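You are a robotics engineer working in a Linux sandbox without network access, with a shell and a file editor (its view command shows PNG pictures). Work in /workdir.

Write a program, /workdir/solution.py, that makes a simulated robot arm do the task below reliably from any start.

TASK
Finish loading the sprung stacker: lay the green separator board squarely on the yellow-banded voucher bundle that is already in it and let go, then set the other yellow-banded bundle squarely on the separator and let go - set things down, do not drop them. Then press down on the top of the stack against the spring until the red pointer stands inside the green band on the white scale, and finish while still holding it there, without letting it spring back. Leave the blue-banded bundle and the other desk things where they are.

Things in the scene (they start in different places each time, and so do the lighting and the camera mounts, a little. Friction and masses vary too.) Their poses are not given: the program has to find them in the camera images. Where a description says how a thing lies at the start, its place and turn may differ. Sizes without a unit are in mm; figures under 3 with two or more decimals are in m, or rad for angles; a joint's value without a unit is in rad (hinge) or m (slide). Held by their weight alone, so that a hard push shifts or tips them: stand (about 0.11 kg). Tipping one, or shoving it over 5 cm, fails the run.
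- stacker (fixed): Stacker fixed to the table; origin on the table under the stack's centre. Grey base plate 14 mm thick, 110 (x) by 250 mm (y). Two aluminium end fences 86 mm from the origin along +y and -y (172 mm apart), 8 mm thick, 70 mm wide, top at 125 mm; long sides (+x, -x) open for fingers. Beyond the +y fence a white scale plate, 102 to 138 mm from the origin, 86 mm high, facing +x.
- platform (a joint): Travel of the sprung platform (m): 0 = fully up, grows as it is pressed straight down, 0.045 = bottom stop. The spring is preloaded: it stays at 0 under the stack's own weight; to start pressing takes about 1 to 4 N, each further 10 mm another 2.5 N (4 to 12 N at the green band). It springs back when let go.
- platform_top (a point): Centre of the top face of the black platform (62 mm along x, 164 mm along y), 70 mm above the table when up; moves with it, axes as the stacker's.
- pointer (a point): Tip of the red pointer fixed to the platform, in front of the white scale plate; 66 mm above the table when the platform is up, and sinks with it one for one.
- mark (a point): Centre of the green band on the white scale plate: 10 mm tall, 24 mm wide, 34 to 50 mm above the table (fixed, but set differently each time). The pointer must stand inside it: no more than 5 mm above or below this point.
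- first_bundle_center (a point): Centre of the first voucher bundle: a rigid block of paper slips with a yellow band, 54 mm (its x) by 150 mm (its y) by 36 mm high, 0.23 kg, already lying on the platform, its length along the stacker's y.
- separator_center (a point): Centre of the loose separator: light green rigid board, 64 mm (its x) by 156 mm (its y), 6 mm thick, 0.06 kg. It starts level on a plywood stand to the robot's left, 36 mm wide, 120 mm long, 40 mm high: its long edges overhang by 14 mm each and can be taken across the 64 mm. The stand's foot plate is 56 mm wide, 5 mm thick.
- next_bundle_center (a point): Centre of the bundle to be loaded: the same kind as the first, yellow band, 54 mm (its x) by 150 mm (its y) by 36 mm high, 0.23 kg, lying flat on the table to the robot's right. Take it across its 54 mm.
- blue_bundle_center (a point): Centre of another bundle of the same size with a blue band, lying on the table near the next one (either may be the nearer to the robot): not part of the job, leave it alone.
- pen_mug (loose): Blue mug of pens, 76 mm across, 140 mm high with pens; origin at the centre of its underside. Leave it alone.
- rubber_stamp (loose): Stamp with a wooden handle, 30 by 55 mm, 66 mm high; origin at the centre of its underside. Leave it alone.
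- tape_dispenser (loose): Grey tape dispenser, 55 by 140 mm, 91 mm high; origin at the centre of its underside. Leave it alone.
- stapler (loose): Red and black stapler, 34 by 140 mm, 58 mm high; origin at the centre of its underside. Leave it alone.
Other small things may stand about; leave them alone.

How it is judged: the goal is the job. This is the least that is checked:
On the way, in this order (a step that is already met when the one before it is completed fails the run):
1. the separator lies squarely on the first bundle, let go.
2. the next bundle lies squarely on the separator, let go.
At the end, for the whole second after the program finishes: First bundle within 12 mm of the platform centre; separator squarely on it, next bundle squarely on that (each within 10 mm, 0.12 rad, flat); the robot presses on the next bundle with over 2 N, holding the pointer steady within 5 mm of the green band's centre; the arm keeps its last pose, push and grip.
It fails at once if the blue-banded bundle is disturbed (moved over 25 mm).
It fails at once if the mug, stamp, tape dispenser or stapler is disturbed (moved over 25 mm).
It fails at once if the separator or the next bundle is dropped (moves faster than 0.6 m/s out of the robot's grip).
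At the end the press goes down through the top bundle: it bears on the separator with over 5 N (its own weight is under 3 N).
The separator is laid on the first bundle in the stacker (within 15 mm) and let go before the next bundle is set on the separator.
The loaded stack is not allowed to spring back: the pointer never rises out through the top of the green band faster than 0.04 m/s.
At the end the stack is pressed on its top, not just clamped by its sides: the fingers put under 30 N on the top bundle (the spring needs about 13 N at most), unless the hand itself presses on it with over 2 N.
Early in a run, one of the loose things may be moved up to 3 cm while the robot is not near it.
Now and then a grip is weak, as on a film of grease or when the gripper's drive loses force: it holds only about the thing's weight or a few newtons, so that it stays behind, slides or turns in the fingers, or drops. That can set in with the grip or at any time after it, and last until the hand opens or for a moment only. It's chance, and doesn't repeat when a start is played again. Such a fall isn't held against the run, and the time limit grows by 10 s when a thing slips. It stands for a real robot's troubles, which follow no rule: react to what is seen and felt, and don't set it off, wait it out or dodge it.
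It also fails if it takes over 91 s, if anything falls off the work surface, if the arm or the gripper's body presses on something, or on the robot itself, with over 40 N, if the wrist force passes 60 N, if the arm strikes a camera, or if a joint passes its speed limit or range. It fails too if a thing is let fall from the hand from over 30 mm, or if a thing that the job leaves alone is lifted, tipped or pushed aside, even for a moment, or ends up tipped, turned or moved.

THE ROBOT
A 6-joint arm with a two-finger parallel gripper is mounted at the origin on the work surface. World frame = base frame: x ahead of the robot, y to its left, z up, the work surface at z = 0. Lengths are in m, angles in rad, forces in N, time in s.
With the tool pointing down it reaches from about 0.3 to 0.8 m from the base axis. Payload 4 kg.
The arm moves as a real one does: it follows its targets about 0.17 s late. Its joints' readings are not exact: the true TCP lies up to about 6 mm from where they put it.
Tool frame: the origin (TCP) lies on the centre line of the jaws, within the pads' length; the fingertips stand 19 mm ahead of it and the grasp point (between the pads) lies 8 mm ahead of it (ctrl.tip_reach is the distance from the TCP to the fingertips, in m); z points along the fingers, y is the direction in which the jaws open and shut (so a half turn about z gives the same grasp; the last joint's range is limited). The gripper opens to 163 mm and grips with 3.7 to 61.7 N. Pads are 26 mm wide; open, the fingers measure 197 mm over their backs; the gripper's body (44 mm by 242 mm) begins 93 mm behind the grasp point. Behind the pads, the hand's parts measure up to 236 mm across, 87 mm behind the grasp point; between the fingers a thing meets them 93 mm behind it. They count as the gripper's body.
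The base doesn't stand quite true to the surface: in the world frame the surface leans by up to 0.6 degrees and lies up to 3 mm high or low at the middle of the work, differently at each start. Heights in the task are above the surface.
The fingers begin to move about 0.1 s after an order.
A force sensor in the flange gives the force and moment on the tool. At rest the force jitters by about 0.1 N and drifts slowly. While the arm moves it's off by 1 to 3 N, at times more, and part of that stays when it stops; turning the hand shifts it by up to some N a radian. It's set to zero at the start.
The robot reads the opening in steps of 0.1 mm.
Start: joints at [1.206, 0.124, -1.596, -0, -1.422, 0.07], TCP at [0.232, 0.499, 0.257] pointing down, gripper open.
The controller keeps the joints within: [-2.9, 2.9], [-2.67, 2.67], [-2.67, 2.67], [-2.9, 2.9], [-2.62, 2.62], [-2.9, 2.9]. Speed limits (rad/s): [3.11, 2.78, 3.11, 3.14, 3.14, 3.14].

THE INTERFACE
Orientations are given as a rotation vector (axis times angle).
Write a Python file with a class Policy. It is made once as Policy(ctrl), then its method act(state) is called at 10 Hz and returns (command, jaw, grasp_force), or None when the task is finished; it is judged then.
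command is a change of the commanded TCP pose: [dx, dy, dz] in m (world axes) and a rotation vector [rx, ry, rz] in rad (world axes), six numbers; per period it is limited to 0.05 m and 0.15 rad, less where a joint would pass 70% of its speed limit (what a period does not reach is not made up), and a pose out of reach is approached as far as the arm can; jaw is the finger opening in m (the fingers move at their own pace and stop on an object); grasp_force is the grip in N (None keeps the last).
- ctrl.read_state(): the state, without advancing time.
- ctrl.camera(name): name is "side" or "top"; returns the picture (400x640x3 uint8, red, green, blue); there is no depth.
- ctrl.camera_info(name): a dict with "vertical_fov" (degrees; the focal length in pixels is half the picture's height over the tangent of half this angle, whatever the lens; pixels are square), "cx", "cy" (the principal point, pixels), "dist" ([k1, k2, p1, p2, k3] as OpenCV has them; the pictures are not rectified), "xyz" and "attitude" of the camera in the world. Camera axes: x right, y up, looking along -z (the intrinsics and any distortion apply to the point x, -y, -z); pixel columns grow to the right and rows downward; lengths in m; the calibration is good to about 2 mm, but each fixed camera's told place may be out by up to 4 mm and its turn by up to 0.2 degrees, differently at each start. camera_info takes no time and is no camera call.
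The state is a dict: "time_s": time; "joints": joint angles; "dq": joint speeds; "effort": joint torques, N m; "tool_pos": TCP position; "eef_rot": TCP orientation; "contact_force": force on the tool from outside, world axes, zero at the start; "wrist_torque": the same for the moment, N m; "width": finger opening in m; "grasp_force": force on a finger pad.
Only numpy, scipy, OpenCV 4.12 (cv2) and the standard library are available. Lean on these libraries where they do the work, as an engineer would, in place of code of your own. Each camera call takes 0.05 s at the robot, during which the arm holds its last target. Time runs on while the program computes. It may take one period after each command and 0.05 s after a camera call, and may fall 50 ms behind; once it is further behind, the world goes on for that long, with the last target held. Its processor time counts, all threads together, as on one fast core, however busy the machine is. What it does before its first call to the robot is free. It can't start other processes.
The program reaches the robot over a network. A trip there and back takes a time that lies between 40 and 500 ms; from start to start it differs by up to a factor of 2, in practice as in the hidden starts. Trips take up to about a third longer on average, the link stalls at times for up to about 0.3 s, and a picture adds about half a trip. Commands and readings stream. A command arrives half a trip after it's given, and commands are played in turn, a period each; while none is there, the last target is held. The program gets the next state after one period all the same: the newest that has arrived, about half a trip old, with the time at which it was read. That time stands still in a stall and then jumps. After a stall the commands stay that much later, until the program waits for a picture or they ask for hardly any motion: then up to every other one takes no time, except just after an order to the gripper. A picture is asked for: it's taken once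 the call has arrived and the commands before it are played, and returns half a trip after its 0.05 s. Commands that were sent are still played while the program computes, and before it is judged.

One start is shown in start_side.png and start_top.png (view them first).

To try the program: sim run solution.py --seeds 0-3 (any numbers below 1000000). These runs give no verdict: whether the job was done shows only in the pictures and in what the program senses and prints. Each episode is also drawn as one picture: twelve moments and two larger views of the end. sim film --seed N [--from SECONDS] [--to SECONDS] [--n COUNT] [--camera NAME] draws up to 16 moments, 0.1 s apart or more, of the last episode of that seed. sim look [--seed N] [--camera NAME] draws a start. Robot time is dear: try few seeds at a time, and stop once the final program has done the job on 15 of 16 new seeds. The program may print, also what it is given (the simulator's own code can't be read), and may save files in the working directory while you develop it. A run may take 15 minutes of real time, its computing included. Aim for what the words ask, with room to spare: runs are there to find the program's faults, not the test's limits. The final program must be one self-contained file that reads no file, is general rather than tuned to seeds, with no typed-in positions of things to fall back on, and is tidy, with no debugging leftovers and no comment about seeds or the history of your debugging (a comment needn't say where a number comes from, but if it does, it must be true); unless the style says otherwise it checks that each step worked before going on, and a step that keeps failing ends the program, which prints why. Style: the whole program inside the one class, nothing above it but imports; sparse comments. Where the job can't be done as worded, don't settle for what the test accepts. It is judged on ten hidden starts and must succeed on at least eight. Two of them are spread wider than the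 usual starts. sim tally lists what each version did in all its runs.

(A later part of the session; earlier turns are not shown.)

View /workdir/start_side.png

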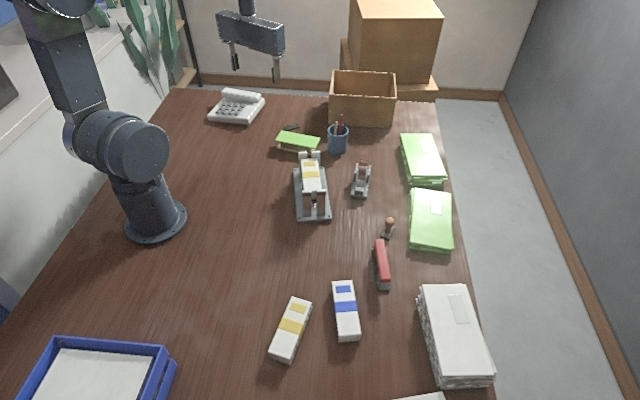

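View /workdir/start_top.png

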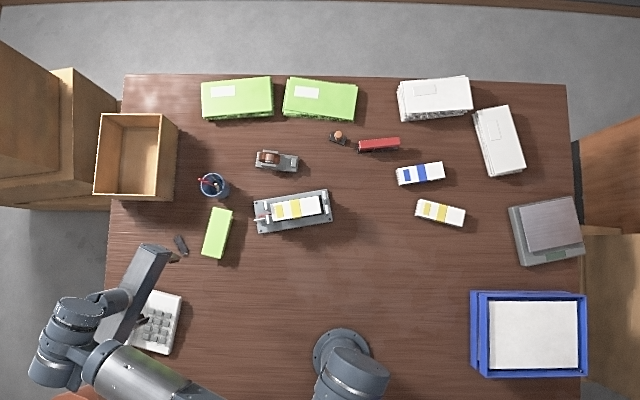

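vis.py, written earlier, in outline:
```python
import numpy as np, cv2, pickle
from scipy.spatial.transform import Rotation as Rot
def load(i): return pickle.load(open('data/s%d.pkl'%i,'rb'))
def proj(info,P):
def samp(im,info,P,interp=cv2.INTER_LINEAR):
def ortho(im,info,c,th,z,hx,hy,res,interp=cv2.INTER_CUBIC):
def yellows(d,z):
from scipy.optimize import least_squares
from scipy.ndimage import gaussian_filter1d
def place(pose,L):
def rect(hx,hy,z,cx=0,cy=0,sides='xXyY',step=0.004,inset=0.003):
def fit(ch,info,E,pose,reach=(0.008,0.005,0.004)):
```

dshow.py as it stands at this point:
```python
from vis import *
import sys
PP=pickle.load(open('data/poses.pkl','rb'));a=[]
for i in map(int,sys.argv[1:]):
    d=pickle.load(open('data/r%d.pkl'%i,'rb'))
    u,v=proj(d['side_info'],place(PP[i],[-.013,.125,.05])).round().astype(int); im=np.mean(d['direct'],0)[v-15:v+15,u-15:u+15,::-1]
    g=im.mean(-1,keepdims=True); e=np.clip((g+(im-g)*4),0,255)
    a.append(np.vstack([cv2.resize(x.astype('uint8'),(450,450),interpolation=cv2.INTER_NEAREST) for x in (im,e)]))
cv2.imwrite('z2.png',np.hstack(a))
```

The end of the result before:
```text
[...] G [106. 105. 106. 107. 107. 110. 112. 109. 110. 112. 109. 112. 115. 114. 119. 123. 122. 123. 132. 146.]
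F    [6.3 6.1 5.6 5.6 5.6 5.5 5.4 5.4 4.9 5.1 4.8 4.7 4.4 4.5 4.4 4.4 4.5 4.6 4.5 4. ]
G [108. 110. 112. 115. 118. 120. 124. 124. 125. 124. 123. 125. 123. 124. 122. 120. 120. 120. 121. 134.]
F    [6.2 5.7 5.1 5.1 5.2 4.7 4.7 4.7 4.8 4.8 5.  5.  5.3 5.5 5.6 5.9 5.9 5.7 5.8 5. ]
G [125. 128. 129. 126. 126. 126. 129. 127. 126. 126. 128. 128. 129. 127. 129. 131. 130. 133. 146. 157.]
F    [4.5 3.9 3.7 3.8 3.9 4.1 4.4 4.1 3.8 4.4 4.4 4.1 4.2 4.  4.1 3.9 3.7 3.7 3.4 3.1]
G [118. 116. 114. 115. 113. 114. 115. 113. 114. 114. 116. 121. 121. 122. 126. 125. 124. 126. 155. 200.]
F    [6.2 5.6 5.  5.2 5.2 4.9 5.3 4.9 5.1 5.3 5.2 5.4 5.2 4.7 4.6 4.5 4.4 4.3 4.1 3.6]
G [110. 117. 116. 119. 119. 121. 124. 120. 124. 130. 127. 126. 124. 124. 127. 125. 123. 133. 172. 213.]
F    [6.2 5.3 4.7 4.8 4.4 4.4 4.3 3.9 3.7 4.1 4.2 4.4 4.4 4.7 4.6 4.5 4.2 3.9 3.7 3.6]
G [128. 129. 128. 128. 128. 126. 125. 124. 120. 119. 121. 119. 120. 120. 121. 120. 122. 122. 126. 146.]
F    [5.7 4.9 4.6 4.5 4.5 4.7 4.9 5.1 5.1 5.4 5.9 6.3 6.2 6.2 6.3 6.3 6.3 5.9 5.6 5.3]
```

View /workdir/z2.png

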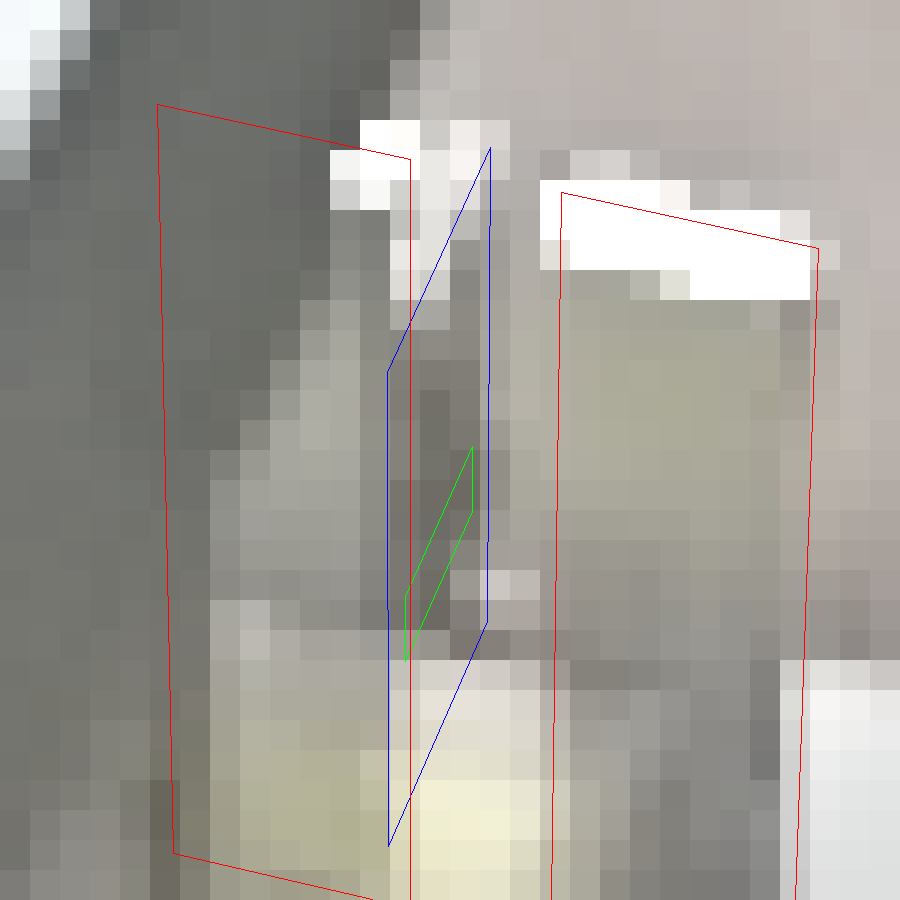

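```bash
cd /workdir; cp head.txt exp5.py; cat >> exp5.py <<'E'
        c=np.array([0.4732,0.0332,0]); th=-0.1118; S=Rot.from_euler('z',th)
        R=S*Rot.from_euler('y',0.72)*Rot.from_euler('x',np.pi)
        M=c+S.apply([-0.002,0.123,0.05])
        p=M+R.apply([0.013,0,-0.019])
        yield from s.move(p+R.apply([0,0,-0.13]),R)
        yield from s.move(p+S.apply([0.005,0,-0.005]),R,0.15); yield from s.wait(5)
        f0=s.st['contact_force'].copy()
        def rep():
            tip=S.inv().apply(s.st['tool_pos']+Rot.from_rotvec(s.st['eef_rot']).apply([-0.013,0,0.019])-c)
            f=S.inv().apply(s.st['contact_force']-f0)
            print((tip*1e3).round(2),f.round(1)); return f
        for k in range(60):
            if rep()[0]>1.5: break
            yield np.r_[S.apply([-0.0004,0,0]),0,0,0],0,20
        print('slide')
        for dz,n in((0.0007,10),(-0.0007,34),(0.0007,34)):
          for k in range(n):
            f=rep()
            yield np.r_[S.apply([np.clip((f[0]-4)*1.5e-5,-1e-4,3e-4),0,dz]),0,0,0],0,20
E
sim run exp5.py --seeds 5
```

```text
seed 5: ran (19.24 s)
  peaks (forces smoothed over 0.04 s; joint_speed as a share of its limit): {'wrist_N': 20.45, 'joint_speed': 0.22}
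  printed:
    [  3.54 123.6   46.01] [0. 0. 0.]
    [  3.42 123.55  45.9 ] [ 0.1 -0.   0.3]
    [  3.28 123.51  45.84] [-0.1 -0.6  0.5]
    [  3.15 123.5   45.79] [ 0.3 -0.1  0.1]
    [  2.84 123.47  45.76] [ 0.3 -0.3 -0.4]
    [  2.42 123.44  45.79] [ 0.5 -0.5  0. ]
    [  2.02 123.42  45.82] [ 0.3 -0.9 -0.5]
    [  1.64 123.4   45.83] [ 0.7 -0.3 -0.1]
    [  1.25 123.37  45.81] [ 0.1 -0.9  0. ]
    [  0.85 123.34  45.79] [ 0.6 -0.5 -0.1]
    [  0.42 123.31  45.78] [ 0.6 -0.3 -0.2]
    [4.0000e-02 1.2328e+02 4.5780e+01] [ 0.5 -0.6 -0.2]
    [ -0.35 123.25  45.78] [ 0.2 -0.3 -0.2]
    [ -0.71 123.23  45.78] [ 0.2 -0.2 -0.3]
    [ -1.11 123.2   45.77] [ 0.3 -0.1 -0.3]
    [ -1.46 123.18  45.77] [ 0.5 -0.  -0.2]
    [ -1.92 123.15  45.77] [ 0.5 -0.3 -0.1]
    [ -2.25 123.12  45.77] [ 0.3 -0.7 -0.1]
    [ -2.67 123.09  45.76] [ 0.5 -0.2  0. ]
    [ -3.1  123.06  45.76] [ 0.3 -0.7 -0.6]
    [ -3.42 123.04  45.76] [ 0.1 -0.4 -0.4]
    [ -3.95 123.23  45.78] [-0.2 -0.3 -0.3]
    [ -4.37 123.31  45.78] [ 0.1 -1.1 -0.4]
    [ -4.79 123.36  45.78] [ 0.3 -0.8 -0.3]
    [ -5.17 123.39  45.78] [ 0.3 -0.6 -0.4]
    [ -5.61 123.42  45.79] [ 0.2 -0.7 -0.2]
    [ -6.01 123.43  45.79] [-0.2 -0.5 -0.4]
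    [ -6.38 123.44  45.79] [ 0.  -0.6 -0. ]
    [ -6.82 123.45  45.79] [ 0.7 -0.3 -0.1]
    [ -7.22 123.45  45.79] [-0.  -0.4 -0.4]
    [ -7.62 123.45  45.79] [ 0.3 -0.7 -0.2]
    [ -8.02 123.45  45.79] [ 0.2 -0.8 -0.1]
    [ -8.42 123.46  45.79] [ 0.  -0.3 -0.2]
    [ -8.75 123.46  45.79] [ 0.4 -0.3 -0.1]
    [ -9.22 123.46  45.79] [ 0.2 -0.4 -0.1]
    [ -9.62 123.46  45.79] [ 0.8 -0.1 -0. ]
    [-10.02 123.46  45.79] [ 0.8 -0.3 -0.4]
    [-10.42 123.46  45.79] [ 0.4 -0.3  0.2]
    [-10.79 123.46  45.79] [ 0.2 -0.2  0.3]
    [-11.19 123.46  45.79] [ 0.2 -0.4 -0.1]
    [-11.62 123.46  45.79] [-0.1 -0.4  0.1]
    [-12.02 123.46  45.79] [ 0.4 -0.3  0.1]
    [-12.42 123.46  45.79] [ 0.3 -0.4  0. ]
    [-12.79 123.46  45.79] [ 0.7 -0.1  0.1]
    [-13.22 123.46  45.79] [-0.  -0.6  0.2]
    [-13.62 123.46  45.79] [-0.3 -0.5  0.1]
    [-14.02 123.46  45.79] [ 0.4 -0.7  0.2]
    [-14.39 123.46  45.79] [ 0.1 -0.5  0. ]
    [-14.75 123.46  45.79] [ 0.3 -0.   0.4]
    [-15.13 123.46  45.76] [ 1.6 -0.5  0.2]
    slide
    [-15.13 123.46  45.76] [ 1.6 -0.5  0.2]
    [-15.22 123.49  45.77] [ 3.3 -1.2  0.1]
    [-15.31 123.49  45.77] [ 5.7 -1.4  0.4]
    [-15.35 123.5   45.82] [ 7.2 -2.  -1.5]
    [-15.35 123.52  45.95] [ 7.  -1.5 -4.1]
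    [-15.34 123.53  46.19] [ 6.5 -1.2 -6. ]
    [-15.25 123.58  46.58] [ 4.1 -1.  -3.6]
    [-15.28 123.66  47.27] [ 4.4 -0.7 -4.4]
    [-15.32 123.69  47.99] [ 6.7 -0.6 -5.3]
    [-15.31 123.69  48.62] [ 5.8 -0.8 -5.2]
    [-15.31 123.68  49.27] [ 6.3  0.  -5.5]
    [-15.31 123.66  49.94] [ 6.7  0.  -5.5]
    [-15.31 123.65  50.58] [ 6.9 -0.2 -6.4]
    [-15.3  123.64  50.99] [ 6.2 -0.3 -6.2]
    [-15.31 123.64  50.99] [ 6.7 -0.1 -6.1]
    [-15.3  123.64  50.99] [ 6.2 -0.2 -6.1]
    [-15.31 123.64  50.99] [ 6.7 -0.2 -6.2]
    [-15.31 123.64  51.  ] [ 6.6 -0.3 -6. ]
    [-15.33 123.62  50.92] [ 7.5 -0.  -4. ]
    [-15.4 123.6  50.7] [10.5  0.8  3.7]
    [-15.45 123.58  50.54] [12.8  1.4  7.8]
    [-15.5  123.55  50.37] [15.3  2.1 11.7]
    [-15.48 123.55  50.11] [14.9  0.7 13.4]
    [-15.49 123.54  49.69] [14.9  0.2 13.7]
    [-15.49 123.55  48.99] [14.5 -0.4 13.1]
    [-15.48 123.56  48.21] [13.8 -0.3 12.7]
    [-15.48 123.57  47.35] [12.9 -0.7 12.1]
    [-15.47 123.59  46.63] [12.4 -0.7 11.6]
    [-15.46 123.6   45.77] [11.6 -0.8 11.1]
    [-15.45 123.62  45.  ] [10.7 -0.6 10.3]
    [-15.45 123.64  44.22] [10.2 -0.4  9.8]
    [-15.44 123.65  43.45] [10.4 -0.4  9.3]
    [-15.44 123.67  42.69] [ 9.5 -1.   8.3]
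    [-15.44 123.68  41.92] [ 9.2 -0.7  8. ]
    [-15.43 123.7   41.25] [ 8.7 -0.4  7.7]
    [-15.43 123.71  40.44] [ 8.4 -0.4  7.2]
    [-15.42 123.73  39.69] [ 7.7 -0.4  7. ]
    [-15.43 123.74  38.94] [ 7.9 -0.8  7.2]
    [-15.42 123.76  38.21] [ 7.4 -0.5  7.1]
    [-15.42 123.77  37.47] [ 6.9 -0.4  6.5]
    [-15.42 123.78  36.75] [ 7.  -0.6  6.2]
    [-15.42 123.8   36.  ] [ 6.6 -0.7  5.8]
    [-15.41 123.81  35.29] [ 5.8 -0.4  5.8]
    [-15.42 123.82  34.62] [ 6.5 -0.7  5.6]
    [-15.42 123.84  33.9 ] [ 5.9 -0.5  5.2]
    [-15.42 123.85  33.23] [ 6.1 -0.8  5. ]
    [-15.42 123.87  32.4 ] [ 5.7 -0.5  5.5]
    [-15.44 123.87  31.98] [ 5.9 -0.5  5.8]
    [-15.41 123.88  31.98] [ 5.  -0.7  5.3]
    [-15.41 123.88  31.98] [ 5.3 -0.2  5. ]
    [-15.41 123.88  31.98] [ 5.2 -0.4  5.3]
    [-15.41 123.87  31.98] [ 5.2 -0.4  4.9]
    [-15.41 123.88  31.98] [ 5.5 -0.6  5.3]
    [-15.38 123.89  32.12] [ 3.7 -0.9  1.4]
    [-15.29 123.91  32.65] [ 2.  -0.7 -2.4]
    [-15.17 123.92  33.72] [ 0.  -0.4 -0.5]
    [-14.7  124.06  34.95] [-0.1 -0.5 -0.4]
    [-14.31 124.2   35.66] [ 0.3 -0.9 -0.2]
    [-14.09 124.26  36.49] [ 0.3 -0.7 -0.4]
    [-14.   124.29  37.21] [ 0.1 -0.3 -0.3]
    [-13.91 124.3   37.94] [ 0.1 -0.7  0.1]
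    [-13.82 124.32  38.7 ] [ 0.  -0.5 -0.2]
    [-13.7  124.26  39.51] [-0.1 -0.6 -0.4]
    [-13.52 124.04  40.26] [ 0.1 -0.3 -0.1]
    [-13.4  123.94  40.89] [ 0.2 -0.4 -0.4]
    [-13.29 123.89  41.77] [ 0.7 -0.6 -0.1]
    [-13.21 123.89  42.52] [ 0.5 -0.2 -0.8]
    [-13.14 123.9   43.28] [ 0.3 -0.5 -0.2]
    [-13.08 123.91  44.03] [-0.1 -0.6 -0.1]
    [-13.15 123.87  44.66] [-0.2 -0.4 -0.1]
    [-13.63 123.68  45.21] [ 0.5 -0.3 -0.1]
    [-13.94 123.55  45.76] [-0.1 -0.6 -0.1]
    [-14.07 123.49  46.42] [ 0.3 -0.2 -0.3]
    [-14.14 123.45  47.11] [ 0.1 -0.3 -0.3]
    [-14.21 123.41  47.74] [ 0.1 -0.3 -0.3]
    [-14.28 123.37  48.43] [ 0.  -0.3 -0.7]
    [-14.34 123.33  49.12] [-0.1 -0.8 -0.4]
    [-14.4  123.3   49.87] [-0.2 -0.5 -0.7]
seed 5 drawn, picture: /workdir/pics/film_17_5.png
1 run
```

```bash
cd /workdir; python3 - <<'E'
from vis import *
P=pickle.load(open('data/poses.pkl','rb'))
T={'%.4f%.4f'%tuple(load(i)['top_info']['xyz'][:2]):(i,P[i].tolist()) for i in P}
open('head2.txt','w').write(open('head.txt').read()+'''
        seed,f=%r['%%.4f%%.4f'%%tuple(d['top_info']['xyz'][:2])]
        c=np.array([f[0],f[1],0]); th=f[2]; S=Rot.from_euler('z',th)
        un=lambda v:v/np.linalg.norm(v)
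'''%T)
E
cp head2.txt exp6.py; cat >> exp6.py <<'E'
        R=S*Rot.from_euler('z',0.6)*Rot.from_euler('y',0.7)*Rot.from_euler('x',np.pi)
        p=c+S.apply([-0.010,0.135,0.05])+R.apply([0.013,0.017,-0.019])
        yield from s.move(p+R.apply([0,0,-0.13])+[0.008,0,0],R)
        yield from s.move(p+[0.008,0,-0.005],R,0.15)
        shots=[]
        for h in np.arange(0.048,0.017,-0.004):
            p[2]+=h-0.05 if not shots else -0.004
            yield from s.move(p,R,0.1); yield from s.wait(2)
            ims=[s.c.camera('top') for i in range(3)]
            st=s.c.read_state(); shots.append((ims,st,c+S.apply([0,0.135,0.05]),'top')); print(st['time_s'],st['contact_force'])
        d['shots']=shots
        pickle.dump(d,open('data/n%d.pkl'%seed,'wb'))
E
sim run exp6.py --seeds 5
cat > nshow.py <<'E'
from vis import *
import sys
d=pickle.load(open(sys.argv[1],'rb'))
a=[];Fs=[];r=14
for ims,st,M,cam in d['shots']:
    u,v=proj(d[cam+'_info'],M).round().astype(int); im=np.mean(ims,0)[v-r:v+r,u-r:u+r]
    a.append(im[...,::-1]);Fs.append(im[...,1]-im[...,2]+.46*(im[...,1]-im[...,0]))
m=np.mean(Fs,0)
cm=lambda x:cv2.applyColorMap(np.clip(x,0,255).astype('uint8'),cv2.COLORMAP_JET)
T=[np.vstack([cv2.resize(x.astype('uint8'),(224,224),interpolation=cv2.INTER_NEAREST) for x in (im,cm(128+F*16),cm(128+(F-m)*32))]) for im,F in zip(a,Fs)]
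cv2.imwrite('z.png',np.hstack(T))
E
python3 nshow.py data/n5.pkl
```

View /workdir/z.png

```text
seed 5: ran (14.32 s)
  peaks (forces smoothed over 0.04 s; joint_speed as a share of its limit): {'wrist_N': 39.5, 'joint_speed': 0.25}
  printed:
    5.5667 [ 7.21982456  1.1592906  -3.78787636]
    6.65 [ 7.40065475  1.92452679 -3.92747095]
    7.6917 [ 6.492414    1.87381973 -3.96832188]
    8.7417 [ 6.73168109  2.02793696 -3.81430405]
    9.8 [ 6.83964676  1.91257037 -3.06339428]
    10.8583 [ 7.20414074  2.30016933 -3.98671724]
    11.9167 [ 3.74118896  0.8656594  11.92264631]
    12.975 [ 4.25111988  2.75002229 35.49136901]
seed 5 drawn, picture: /workdir/pics/film_18_5.png
1 run
```

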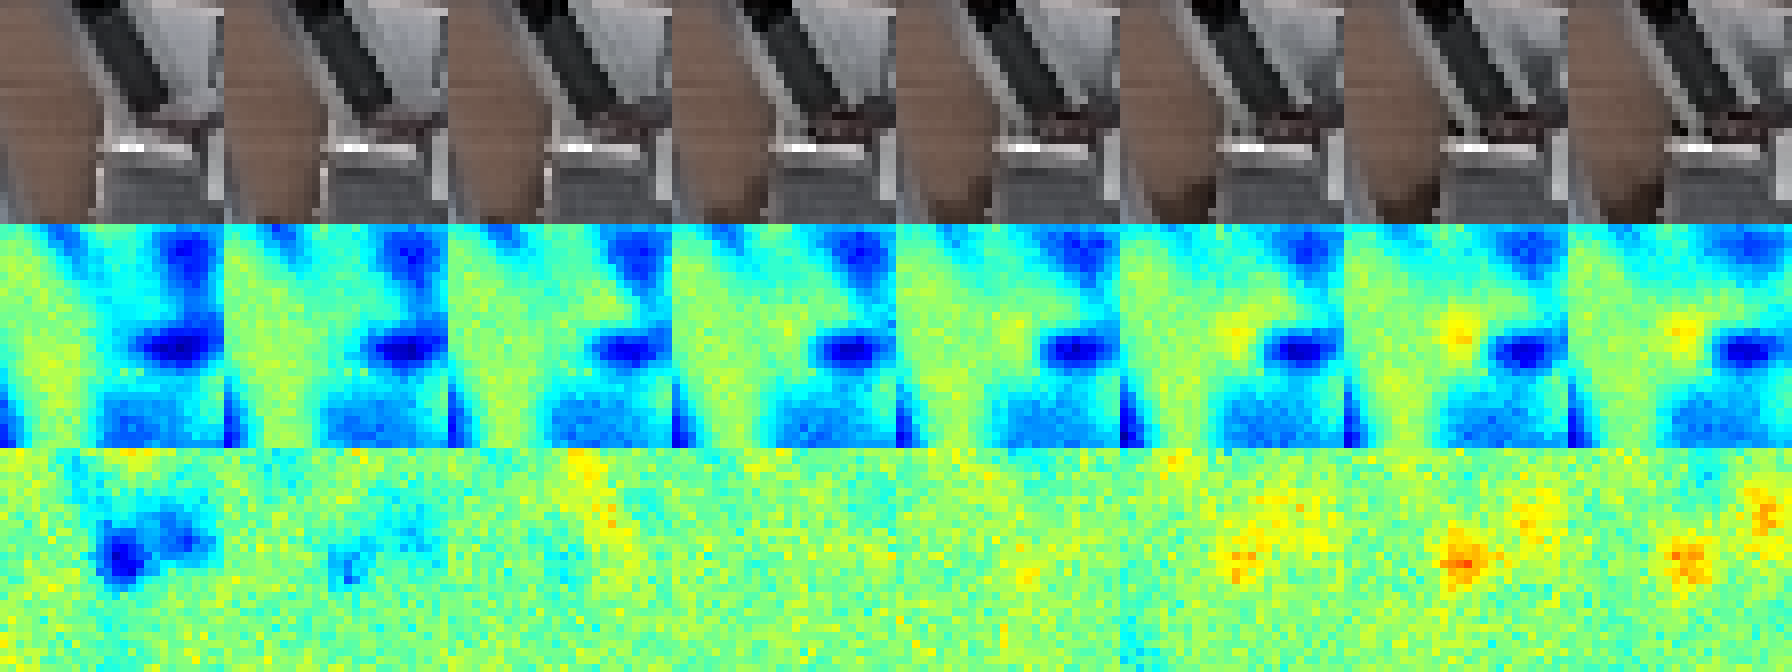

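```bash
cd /workdir; cat > solution.py <<'E'
import cv2
import numpy as np
from scipy.ndimage import gaussian_filter1d
from scipy.optimize import least_squares
from scipy.spatial.transform import Rotation


class Policy:
    """Loads the stacker, then presses the stack down to the green band.

    Things have poses (x, y, yaw) as the top camera sees them, and heights above the table.
    Hand poses are (x, y, z, yaw, lean_x, lean_y) of the point between the fingertips.
    """

    class Failure(Exception):
        pass

    SIZE = {"bundle": (0.054, 0.150, 0.036), "separator": (0.064, 0.156, 0.006)}
    PLATFORM, FENCE, STAND, POINTER = 0.070, 0.125, 0.040, 0.066
    MARK_RANGE = (0.034, 0.050)
    SCALE_X, BAND_Y = -0.013, 0.124
    FINGER = 0.017
    TRAVEL = 0.17
    ATTEMPTS = 4

    def __init__(self, ctrl):
        self.ctrl = ctrl
        self.cams = {}
        for name in ("top", "side"):
            info = ctrl.camera_info(name)
            self.cams[name] = dict(
                xyz=np.array(info["xyz"], float), rot=Rotation.from_rotvec(info["attitude"]).as_matrix(),
                focal=200 / np.tan(np.radians(info["vertical_fov"]) / 2),
                centre=(info["cx"], info["cy"]), dist=np.array(info["dist"], float))
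        self.offset = np.zeros(3)
        self.jaw, self.grip = 0.0, 10.0
        self.script = self.job()

    def act(self, state):
        self.state = state
        try:
            return next(self.script, None)
        except self.Failure as why:
            print("Stopped:", why)
            return None

    # ---- the job

    def job(self):
        self.goal = np.r_[self.tip(), self.heading(), 0, 0]
        top, side = self.picture("top"), self.picture("side")
        self.find_stacker(top, side)
        yield from self.calibrate()
        mark = yield from self.read_scale(top)
        yield from self.look()
        yield from self.load("separator", self.PLATFORM + 0.036)
        yield from self.load("bundle", self.PLATFORM + 0.042)
        yield from self.press(self.PLATFORM + 0.078, self.POINTER - mark)

    def calibrate(self):
        """Touches the first bundle and sees where the pads stand on it, to tie the arm to the cameras."""
        height = self.PLATFORM + 0.036
        x, y, _ = self.place(self.first, (0, -0.02, 0))
        yaw = self.grip_yaw(self.stacker)
        yield from self.move((x, y, self.TRAVEL, yaw), (x, y, height + 0.014, yaw))
        touch = yield from self.feel_down(height - 0.014, 0.012)
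        if touch is None:
            raise self.Failure("the first bundle was not felt where it was seen")
        self.offset[2] += touch - height
        self.goal[2] -= touch - height
        yield from self.move((x, y, height + 0.001, yaw), speed=0.03)
        for _ in range(self.ATTEMPTS):
            grey = self.picture("side").mean(-1)
            tip = self.tip()
            pads = [(sign * 0.008, -0.013, z, -sign, 0, 0, 0) for sign in (-1, 1) for z in np.arange(0.004, 0.04, 0.003)]
            pads += [(u, -0.013, 0, 0, 0.7, 0.7, 0) for u in np.linspace(-0.006, 0.006, 12)]
            seen, quality = self.fit("side", [grey], np.array(pads), (*tip[:2], self.stacker[2]), tip[2], 0.016, turn=False)
            if quality > 0.6:
                break
        else:
            raise self.Failure("the pads were not seen on the first bundle")
        shift = tip[:2] - seen[:2]
        self.offset[:2] += shift
        self.goal[:2] -= shift

    def load(self, kind, seat):
        """Brings a thing onto the stack, whose top is at the height seat, until it is seen to lie squarely."""
        for attempt in range(self.ATTEMPTS + 1):
            pose, base = self.locate(kind, seat)
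            if base == seat and self.is_square(pose):
                self.below = pose
                return
            if attempt == self.ATTEMPTS:
                break
            if (yield from self.pick(kind, pose, base)):
                yield from self.set_down(kind, seat)
            yield from self.look()
        raise self.Failure(f"the {kind} could not be laid squarely on the stack")

    def is_square(self, pose):
        dx, dy, turn = self.relative(self.below, pose)
        return np.hypot(dx, dy) < 0.0065 and abs(turn) < 0.07

    def look(self):
        """Draws the hand back out of the cameras' view of the work and takes pictures."""
        clear = self.goal.copy()
        clear[2] = max(clear[2], self.TRAVEL)
        yield from self.move(clear, (0.30, 0.0, 0.22, -0.3))
        self.view = {name: self.picture(name) for name in ("top", "side")}

    def pick(self, kind, pose, base):
        width, _, thick = self.SIZE[kind]
        yaw = self.grip_yaw(pose)
        room = self.finger_room(pose, width, base)
        x, y, _ = self.place(pose, ((room[1] - room[0]) / 2, 0, 0))
        self.jaw = width + sum(room)
        depth = 0.023 if kind == "bundle" else 0.013
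        lean = self.lean_from_mug(pose, base + thick - depth)
        top = base + thick
        yield from self.move((x, y, self.TRAVEL, yaw, *lean), (x, y, top + 0.008, yaw, *lean))
        touch = yield from self.feel_down(max(top - depth, -0.004), 0.016, force=4.0)
        if touch is not None:
            if touch > 0.006:
                print(f"A finger met something beside the {kind}.")
                return False
            yield from self.move((x, y, touch + 0.0012, yaw, *lean), speed=0.03)
        self.jaw, self.grip = 0.0, 30.0
        self.goal_shift = None
        closing = self.goal.copy()
        closing[:2] = pose[:2]
        yield from self.move(closing)
        yield from self.until(lambda: self.state["grasp_force"] > 20 or self.state["width"] < width - 0.008, 8)
        yield from self.pause(1)
        self.held = dict(width=width, under=base - self.tip()[2])
        if not self.holding():
            print(f"The grip on the {kind} failed.")
            yield from self.release()
            return False
        return True

    def holding(self):
        return abs(self.state["width"] - self.held["width"]) < 0.005

    def release(self):
        self.jaw = self.held["width"] + 0.018
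        yield from self.until(lambda: self.state["width"] > self.jaw - 0.004, 15)

    def set_down(self, kind, seat):
        thick, under = self.SIZE[kind][2], self.held["under"]
        target = self.target()
        lift = self.goal.copy()
        lift[2] = self.FENCE + 0.03 - under
        hover = lift.copy()
        hover[:4] = *target[:2], self.FENCE + 0.018 - under, self.grip_yaw(target)
        hover[4:] = self.place((0, 0, hover[3] - lift[3]), (*lift[4:], 0))[:2]
        yield from self.move(lift, np.r_[hover[:2], lift[2], hover[3:]], hover, speed=0.3, go_on=self.holding)
        if not self.holding():
            print(f"The {kind} slipped out of the hand.")
            return
        tip = self.tip()
        seen, quality = self.fit_thing(kind, "side", self.picture("side"), (*tip[:2], target[2]), tip[2] + under + thick, 0.016)
        if quality > 0.5:
            hover[:2] += target[:2] - seen[:2]
        hover[2] = self.FENCE + 0.006 - under
        yield from self.move(hover)
        touch = yield from self.feel_down(seat - under - 0.007, 0.015, force=1.8)
        rest = hover.copy()
        rest[2] = seat - under if touch is None else touch
        yield from self.move(rest, speed=0.03)
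        yield from self.release()

    def target(self):
        """Where the next layer goes: on the layer below, drawn a little towards the middle of the fences."""
        dx, dy, turn = self.relative(self.stacker, self.below)
        return np.r_[self.place(self.stacker, (dx, 0.6 * dy, 0))[:2], self.stacker[2] + turn / 2]

    def press(self, height, travel):
        x, y, _ = self.below
        yaw = self.grip_yaw(self.below)
        self.jaw, self.grip = 0.0, 5.0
        yield from self.move((x, y, height + 0.04, yaw), (x, y, height + 0.008, yaw))
        free = yield from self.mean_force()
        touch = yield from self.feel_down(height - 0.008, 0.012, force=1.5)
        if touch is None or touch > height + 0.005:
            raise self.Failure("the top of the stack was not felt at its height")
        yield from self.move((x, y, height - travel + 0.002, yaw), speed=0.025, go_on=lambda: self.force() - free < 25)
        yield from self.move((x, y, height - travel, yaw), speed=0.01)
        push = (yield from self.mean_force()) - free
        if not 2.5 < push < 22 or abs(self.tip()[2] - height + travel) > 0.002:
            raise self.Failure(f"the stack does not give like the spring ({push:.1f} N)")
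        print(f"Holding the stack {1000 * travel:.1f} mm down with {push:.1f} N.")

    # ---- reading the scale

    def read_scale(self, top):
        """The scale faces away from both cameras, so the side camera views it in a finger's metal back."""
        poses = [self.mirror_pose(y, lean, aim) for y, leans in ((0.135, (0.1, 0.18, 0.26)), (0.148, (0.26, 0.18, 0.1)))
                 for lean in leans for aim in (0.118, 0.128)]
        clear, above = self.goal.copy(), poses[0].copy()
        clear[2] = above[2] = self.FENCE + 0.025
        yield from self.move(clear, above, poses[0], speed=0.25)
        shots = []
        for pose in poses:
            yield from self.move(pose, settle=False)
            yield from self.pause(2)
            image = self.picture("side")
            shots.append((image, self.tip(), Rotation.from_rotvec(self.state["eef_rot"]).as_matrix()))
        self.shots = shots
        return np.mean(self.MARK_RANGE)

    def mirror_pose(self, y, lean, aim):
        eye = self.local(self.stacker, self.cams["side"]["xyz"])
        x = 0.049 + (0.035 - eye[0]) / (0.09 - eye[1]) * (y - 0.09)
        spots = np.array([(x, y, z) for z in np.arange(0.04, 0.13, 0.0005)])
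        normals = self.unit(self.unit(eye - spots) + self.unit((self.SCALE_X, aim, np.mean(self.MARK_RANGE)) - spots))
        best = np.argmin(abs(normals[:, 2] - np.sin(lean)))
        normal = normals[best]
        along = self.unit(normal * normal[2] - (0, 0, 1))
        tip = spots[best] + along * (0.033 - spots[best, 2]) / along[2] - self.FINGER * normal
        yaw = np.arctan2(normal[0], -normal[1]) + self.stacker[2]
        return np.r_[self.place(self.stacker, tip), yaw, -lean * np.cos(yaw), -lean * np.sin(yaw)]

    # ---- finding things

    def find_stacker(self, top, side):
        height = self.PLATFORM + 0.036
        fences = np.vstack([self.outline(0.027, 0.008, (0.0215 * i, 0.09 * j, self.FENCE - height), 0.002)
                            for i in (-1, 1) for j in (-1, 1)])
        found = []
        for guess in self.yellow_bundles(top, height):
            first, _ = self.fit_thing("bundle", "top", top, guess, height, 0.006)
            stacker, quality = self.fit("top", [top.mean(-1)], fences, first, height, 0.012)
            found.append((quality, stacker, first))
        if not found or max(f[0] for f in found) < 0.45:
            raise self.Failure("the stacker was not found")
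        _, self.stacker, self.first = max(found, key=lambda f: f[0])
        self.below = self.first

        # Shift the side camera so that it agrees with the top camera at the stacker.
        marks = self.model("bundle")
        turn = (0, 0, self.first[2] - self.stacker[2])
        marks[:, :3] = self.place(self.relative(self.stacker, self.first), marks[:, :3])
        marks[:, 3:6] = self.place(turn, marks[:, 3:6])
        seen, quality = self.fit("side", self.channels("bundle", side), np.vstack([fences, marks]),
                                 self.stacker, height, 0.018, turn=False)
        if quality < 0.35:
            raise self.Failure("the side camera does not see the stacker")
        self.cams["side"]["xyz"][:2] -= seen[:2] - self.stacker[:2]

    def locate(self, kind, seat):
        """The thing's pose and the height of what it lies on."""
        top, thick = self.view["top"], self.SIZE[kind][2]
        search = self.yellow_bundles if kind == "bundle" else self.green_boards
        for base in (seat, 0.0) if kind == "bundle" else (seat, self.STAND):
            for guess in search(top, base + thick):
                on_stack = np.all(abs(self.relative(self.stacker, guess)[:2]) < (0.05, 0.08))
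                if on_stack == (base == seat):
                    pose, quality = self.fit_thing(kind, "top", top, guess, base + thick, 0.006)
                    if quality > 0.5:
                        return pose, base
        raise self.Failure(f"the {kind} is not to be seen lying flat")

    def plan_view(self, image, height):
        """The top picture resampled on a level plane, 2 mm to the pixel, and where each pixel lies."""
        y, x = np.meshgrid(np.arange(-0.66, 0.62, 0.002), np.arange(0.12, 0.86, 0.002))
        points = np.dstack([x, y, np.full_like(x, height)])
        return self.sample("top", image, points), points[..., :2]

    def blobs(self, mask, where):
        count, labels, stats, _ = cv2.connectedComponentsWithStats(mask.astype(np.uint8))
        return [where[labels == i] for i in range(1, count) if stats[i, cv2.CC_STAT_AREA] > 60]

    def yellow_bundles(self, image, height):
        """A bundle shows as its yellow band with the smaller yellow label 50 mm further along."""
        plan, where = self.plan_view(image, height)
        r, g, b = cv2.split(plan)
        spots = self.blobs((np.minimum(r, g) - b > 0.15 * g + 5) & (r > g - 10) & (g > 0.84 * r) & (g > 100), where)
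        spots = [(len(s), s.mean(0)) for s in spots if len(s) < 800]
        return [np.r_[p, np.arctan2(p[0] - q[0], q[1] - p[1])] for n, p in spots for m, q in spots
                if n > 1.25 * m and 0.042 < np.linalg.norm(p - q) < 0.058]

    def green_boards(self, image, height):
        plan, where = self.plan_view(image, height)
        r, g, b = cv2.split(plan)
        boards = []
        for spot in self.blobs((g - r > 8) & (g - b > 28) & (g > 90), where):
            centre, size, angle = cv2.minAreaRect(spot.astype(np.float32))
            if 0.048 < min(size) < 0.082 and 0.135 < max(size) < 0.178:
                boards.append(np.r_[centre, np.radians(angle) + (np.pi / 2 if size[0] > size[1] else 0)])
        return boards

    def finger_room(self, pose, width, base):
        return [0.008, 0.008]

    def lean_from_mug(self, pose, tip_height):
        return 0.0, 0.0

    # ---- fitting outlines to pictures

    @staticmethod
    def outline(width, length, centre=(0, 0, 0), step=0.004, channel=0):
        """Edge points of a level rectangle: position, outward direction, and the channel it is bright in."""
        rows = []
        for sign in (-1, 1):
            rows += [(sign * width / 2, t, 0, sign, 0, 0, channel)
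                     for t in np.linspace(-1, 1, int(length / step) - 1) * (length / 2 - step)]
            rows += [(t, sign * length / 2, 0, 0, sign, 0, channel)
                     for t in np.linspace(-1, 1, int(width / step) - 1) * (width / 2 - step)]
        return np.array(rows) + (*centre, 0, 0, 0, 0)

    def model(self, kind):
        edges = self.outline(*self.SIZE[kind][:2])
        if kind == "separator":
            return edges
        band = self.outline(0.046, 0.030, step=0.003, channel=1)
        return np.vstack([edges, band[band[:, 3] == 0], self.outline(0.037, 0.022, (0, 0.05, 0), 0.003, 1)])

    @staticmethod
    def channels(kind, image):
        r, g, b = cv2.split(image)
        return [(r + g + b) / 3, r + g - 2 * b] if kind == "bundle" else [2 * g - r - b]

    def fit_thing(self, kind, cam, image, guess, height, reach):
        return self.fit(cam, self.channels(kind, image), self.model(kind), guess, height, reach)

    def fit(self, cam, channels, edges, guess, height, reach, turn=True):
        """The pose that lays a model's edges on the picture's, and the share of edge points that agree."""
        points, out = edges[:, :3] + (0, 0, height), edges[:, 3:6]
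        image = np.dstack(channels)

        def across(pose, shifts):
            values = self.sample(cam, image, self.place(pose, points[:, None] + shifts))
            return values.reshape(len(edges), -1, len(channels))[np.arange(len(edges)), :, edges[:, 6].astype(int)]

        steps = np.arange(-reach, reach + 1e-6, 0.002)
        grid = np.array([(x, y, 0) for x in steps for y in steps])
        tries = []
        for angle in (-0.06, 0, 0.06) if turn else (0,):
            pose = np.add(guess, (0, 0, angle))
            contrast = across(pose, grid - 0.002 * out[:, None]) - across(pose, grid + 0.002 * out[:, None])
            score = np.tanh(contrast / 40).mean(0)
            tries.append((score.max(), np.r_[self.place(pose, grid[score.argmax()])[:2], pose[2]]))
        pose = max(tries, key=lambda t: t[0])[1]

        lever = (points[:, 0] * out[:, 1] - points[:, 1] * out[:, 0]) * turn
        jacobian = np.c_[out[:, :2] / (out ** 2).sum(1, keepdims=True), 10 * lever]
        span = np.arange(-0.005, 0.00501, 0.0004)
        for _ in range(3):
            slope = -gaussian_filter1d(across(pose, span[:, None] * out[:, None]), 4, order=1, mode="nearest")
            peak, strength = slope.argmax(1), slope.max(1)
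            valid = (peak > 1) & (peak < len(span) - 2) & (strength > 0.4)
            weight = valid * np.minimum(strength / 1.5, 1)
            miss = 1000 * span[peak]
            step = least_squares(lambda s: np.r_[weight * (jacobian @ s - miss), 0.1 * s], np.zeros(3), loss="cauchy").x
            pose = np.r_[self.place(pose, (step[0] / 1000, step[1] / 1000, 0))[:2], pose[2] + step[2] / 100]
        return pose, np.mean(valid & (abs(jacobian @ step - miss) < 1.8))

    # ---- cameras and frames

    def picture(self, name):
        image = self.ctrl.camera(name).astype(np.float32)
        self.state = self.ctrl.read_state()
        return image

    def project(self, name, points):
        cam = self.cams[name]
        local = (np.asarray(points) - cam["xyz"]) @ cam["rot"]
        x, y = -local[..., 0] / local[..., 2], local[..., 1] / local[..., 2]
        k1, k2, p1, p2, k3 = cam["dist"]
        r2 = x * x + y * y
        radial = 1 + r2 * (k1 + r2 * (k2 + r2 * k3))
        u = x * radial + 2 * p1 * x * y + p2 * (r2 + 2 * x * x)
        v = y * radial + 2 * p2 * x * y + p1 * (r2 + 2 * y * y)
        return np.stack([u, v], -1) * cam["focal"] + cam["centre"]

    def sample(self, name, image, points):
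        pixels = self.project(name, points).astype(np.float32)
        return cv2.remap(image, pixels, None, cv2.INTER_LINEAR, borderMode=cv2.BORDER_REPLICATE)

    @staticmethod
    def place(pose, points):
        c, s = np.cos(pose[2]), np.sin(pose[2])
        return np.asarray(points, float) @ np.array([[c, s, 0], [-s, c, 0], [0, 0, 1]]) + (pose[0], pose[1], 0)

    def local(self, pose, points):
        return self.place((0, 0, -pose[2]), np.asarray(points) - (pose[0], pose[1], 0))

    def relative(self, frame, pose):
        turn = (pose[2] - frame[2] + np.pi / 2) % np.pi - np.pi / 2
        return np.r_[self.local(frame, (pose[0], pose[1], 0))[:2], turn]

    @staticmethod
    def unit(vectors):
        return vectors / np.linalg.norm(vectors, axis=-1, keepdims=True)

    # ---- the arm

    def tip(self):
        reach = Rotation.from_rotvec(self.state["eef_rot"]).apply((0, 0, self.ctrl.tip_reach))
        return self.state["tool_pos"] + reach - self.offset

    def heading(self):
        axis = Rotation.from_rotvec(self.state["eef_rot"]).apply((1, 0, 0))
        return np.arctan2(axis[1], axis[0])

    def force(self):
        return self.state["contact_force"][2]

    @staticmethod
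    def grip_yaw(pose):
        """Of the two hand yaws that close across a thing, the one that keeps the last joint in range."""
        middle = np.arctan2(pose[1], pose[0]) - 1.15
        return middle + (pose[2] - middle) % np.pi - np.pi / 2

    @staticmethod
    def attitude(hand):
        return Rotation.from_rotvec((hand[4], hand[5], 0)) * Rotation.from_euler("xz", (np.pi, hand[3]))

    def step(self, change):
        old, new = self.attitude(self.goal), self.attitude(self.goal + change)
        self.goal = self.goal + change
        reach = (0, 0, self.ctrl.tip_reach)
        shift = change[:3] - new.apply(reach) + old.apply(reach)
        return np.r_[shift, (new * old.inv()).as_rotvec()], self.jaw, self.grip

    def pause(self, periods):
        for _ in range(periods):
            yield self.step(np.zeros(6))

    def until(self, condition, periods):
        for _ in range(periods):
            if condition():
                return True
            yield from self.pause(1)
        return False

    def move(self, *waypoints, speed=0.38, settle=True, go_on=lambda: True):
        """Goes through the waypoints, blending at the corners; stops early when go_on turns false."""
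        changes, start = np.zeros((0, 6)), self.goal
        for waypoint in waypoints:
            leg = np.r_[waypoint, np.zeros(6 - len(waypoint))] - start
            start = start + leg
            cruise = 10 * max(np.linalg.norm(leg[:3]) / speed, np.linalg.norm(leg[3:]) / 1.3)
            if cruise < 1e-3:
                continue
            ramp = int(np.clip(np.sqrt(4 * cruise), 1, 4))
            profile = np.convolve(np.ones(max(int(np.ceil(cruise)), ramp)), np.ones(ramp))
            overlap = min(ramp - 1, 2, len(changes))
            begin = len(changes) - overlap
            changes = np.vstack([changes, np.zeros((len(profile) - overlap, 6))])
            changes[begin:] += np.outer(profile / profile.sum(), leg)
        for change in changes:
            if not go_on():
                break
            yield self.step(change)
        if settle:
            yield from self.settle()

    def settle(self):
        """Waits for the arm to come to rest, then takes up what it fell short by."""
        for _ in range(3):
            yield from self.pause(3)
            yield from self.until(lambda: abs(self.state["dq"]).max() < 0.02 and np.linalg.norm(self.tip() - self.goal[:3]) < 0.003, 10)
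            wanted, self.goal = self.goal, np.r_[self.tip(), self.goal[3:]]
            if np.linalg.norm(wanted[:3] - self.goal[:3]) < 0.003:
                return
            yield from self.move(wanted, speed=0.1, settle=False)
        raise self.Failure("the arm does not reach its target")

    def mean_force(self, periods=3):
        readings = []
        for _ in range(periods):
            readings.append(self.force())
            yield from self.pause(1)
        return np.mean(readings)

    def feel_down(self, lowest, speed, force=2.0):
        """Lowers the hand until it touches; returns the fingertips' height at the touch, or None."""
        free = yield from self.mean_force(2)
        last, waited = self.tip()[2], 0
        while waited < 5:
            height = self.tip()[2]
            if self.force() - free > force:
                return (height + last) / 2
            last = height
            drop = np.clip(self.goal[2] - lowest, 0, speed / 10)
            waited += drop < 1e-6
            yield self.step(np.array([0, 0, -drop, 0, 0, 0]))
        return None
E
cat > off.py <<'E'
import importlib,solution,numpy as np,pickle,cv2,time
np.set_printoptions(suppress=True,linewidth=220,precision=4)
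class C:
    tip_reach=.019
    def __init__(s,d): s.d=d
    def camera_info(s,n): return s.d[n+'_info']
def mk(d):
    return solution.Policy(C(d))
if __name__=='__main__':
  for i in range(12):
    d=pickle.load(open('data/s%d.pkl'%i,'rb'));p=mk(d);t=time.process_time()
    top,side=[d[n][0].astype('float32') for n in('top','side')]
    f0=p.fit;Q=[]
    def f(*a,**k):
        r=f0(*a,**k);Q.append(round(float(r[1]),2));return r
    p.fit=f
    p.find_stacker(top,side);t1=time.process_time()-t;p.view=dict(top=top,side=side)
    s=p.locate('separator',.106)[0]
    ss=p.fit_thing('separator','side',side,s,.046,.016)[0]
    b=[g for g in p.yellow_bundles(top,.036) if g[1]<-.2][0];b=p.fit_thing('bundle','top',top,b,.036,.006)[0];bs=p.fit_thing('bundle','side',side,b,.036,.016)[0]
    print(i,p.stacker,(p.relative(p.stacker,p.first)*1e3).round(1),((p.cams['side']['xyz']-d['side_info']['xyz'])*1e3).round(1)[:2],(p.relative(s,ss)*1e3).round(1),(p.relative(b,bs)*1e3).round(1),Q,round(t1,2))
E
python3 off.py
```

```text
0 [ 0.6416 -0.1027 -0.2424] [  0.3   3.3 -19.3] [4.5 0.1] [ 1.5 -2.6 25.9] [-0.4 -0.6 -2.4] [0.8, 0.3, 0.94, 0.89, 0.82, 0.9, 0.64, 0.93, 0.96] 0.19
1 [ 0.6033 -0.0294  0.2253] [ 0.  -2.7  5.3] [-4.4 11.5] [ -1.8  -4.5 -19.3] [ -1.    3.7 -11.2] [0.77, 0.3, 0.94, 0.84, 0.68, 0.8, 0.98, 0.8, 0.78] 0.23
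2 [ 0.5052  0.0554 -0.2071] [ -2.1   0.7 -10.4] [0.9 0.1] [  0.2  -2.9 -56.8] [ 1.8 -0.3  5.3] [0.77, 0.23, 0.93, 0.73, 0.65, 0.98, 0.71, 0.87, 1.0] 0.21
3 [ 0.586  -0.0543  0.0405] [ 2.  -2.6  8.6] [0.2 2. ] [ 2.2 -4.1 17.9] [-0.5  2.4  2.4] [0.75, 0.26, 0.89, 0.57, 0.79, 0.85, 0.67, 0.94, 1.0] 0.21
4 [ 0.6722  0.0233 -0.2097] [ 2.1  0.3 -2. ] [-1.6 -2.6] [ -6.1   7.5 -10.2] [ 0.6 -0.2  3.4] [0.81, 0.27, 0.91, 0.9, 0.65, 0.68, 0.29, 0.87, 1.0] 0.23
5 [ 0.473   0.0334 -0.113 ] [-3.1  3.3 -9.6] [-0.7  0.2] [3.8 0.6 9.6] [ 3.2 -2.4  8.9] [0.93, 0.87, 0.77, 0.35, 0.62, 0.7, 0.92, 0.91, 0.99] 0.22
6 [ 0.5843  0.0779 -0.061 ] [ 0.5 -1.9 17.3] [-3.  -4.3] [ 3.5 -5.1  5.8] [-2.2  3.5  2.2] [0.76, 0.17, 0.87, 1.0, 0.77, 0.9, 0.96, 0.82, 0.99] 0.22
7 [ 0.5679 -0.0729 -0.1384] [ 2.1 -0.2 -5.4] [ 0.6 -2.7] [  5.2   2.9 -18.3] [ 0.1 -2.7  7.3] [0.77, 0.28, 0.84, 0.75, 0.73, 0.8, 0.59, 0.91, 1.0] 0.24
8 [0.5361 0.0871 0.1384] [-2.7 -0.2 -4.2] [1.1 4.5] [9.8 3.  0.8] [ 0.   2.6 -1.4] [0.78, 0.18, 0.94, 0.71, 0.61, 0.84, 0.57, 0.77, 0.98] 0.24
9 [0.4953 0.0705 0.1421] [ -3.5  -0.2 -24.6] [7.9 1.3] [ 4.1 -0.1 -3.4] [1.3 2.6 4.1] [0.78, 0.23, 0.95, 0.75, 0.74, 0.76, 0.97, 0.88, 0.99] 0.17
10 [ 0.4953  0.0067 -0.1823] [-1.9  3.  -1.6] [ 1.8 -8.5] [ 6.1 -1.5 63.3] [ 0.5 -4.1 -0.1] [0.92, 0.79, 0.73, 0.49, 0.7, 0.73, 0.64, 0.91, 0.99] 0.24
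11 [ 0.5427 -0.0918 -0.2336] [2.9 0.9 1.6] [-4.8 -0.1] [ 2.2 -2.5  8.4] [ 0.   0.4 -0.6] [0.83, 0.7, 0.75, 0.34, 0.77, 0.8, 0.91, 0.86, 1.0] 0.16
```

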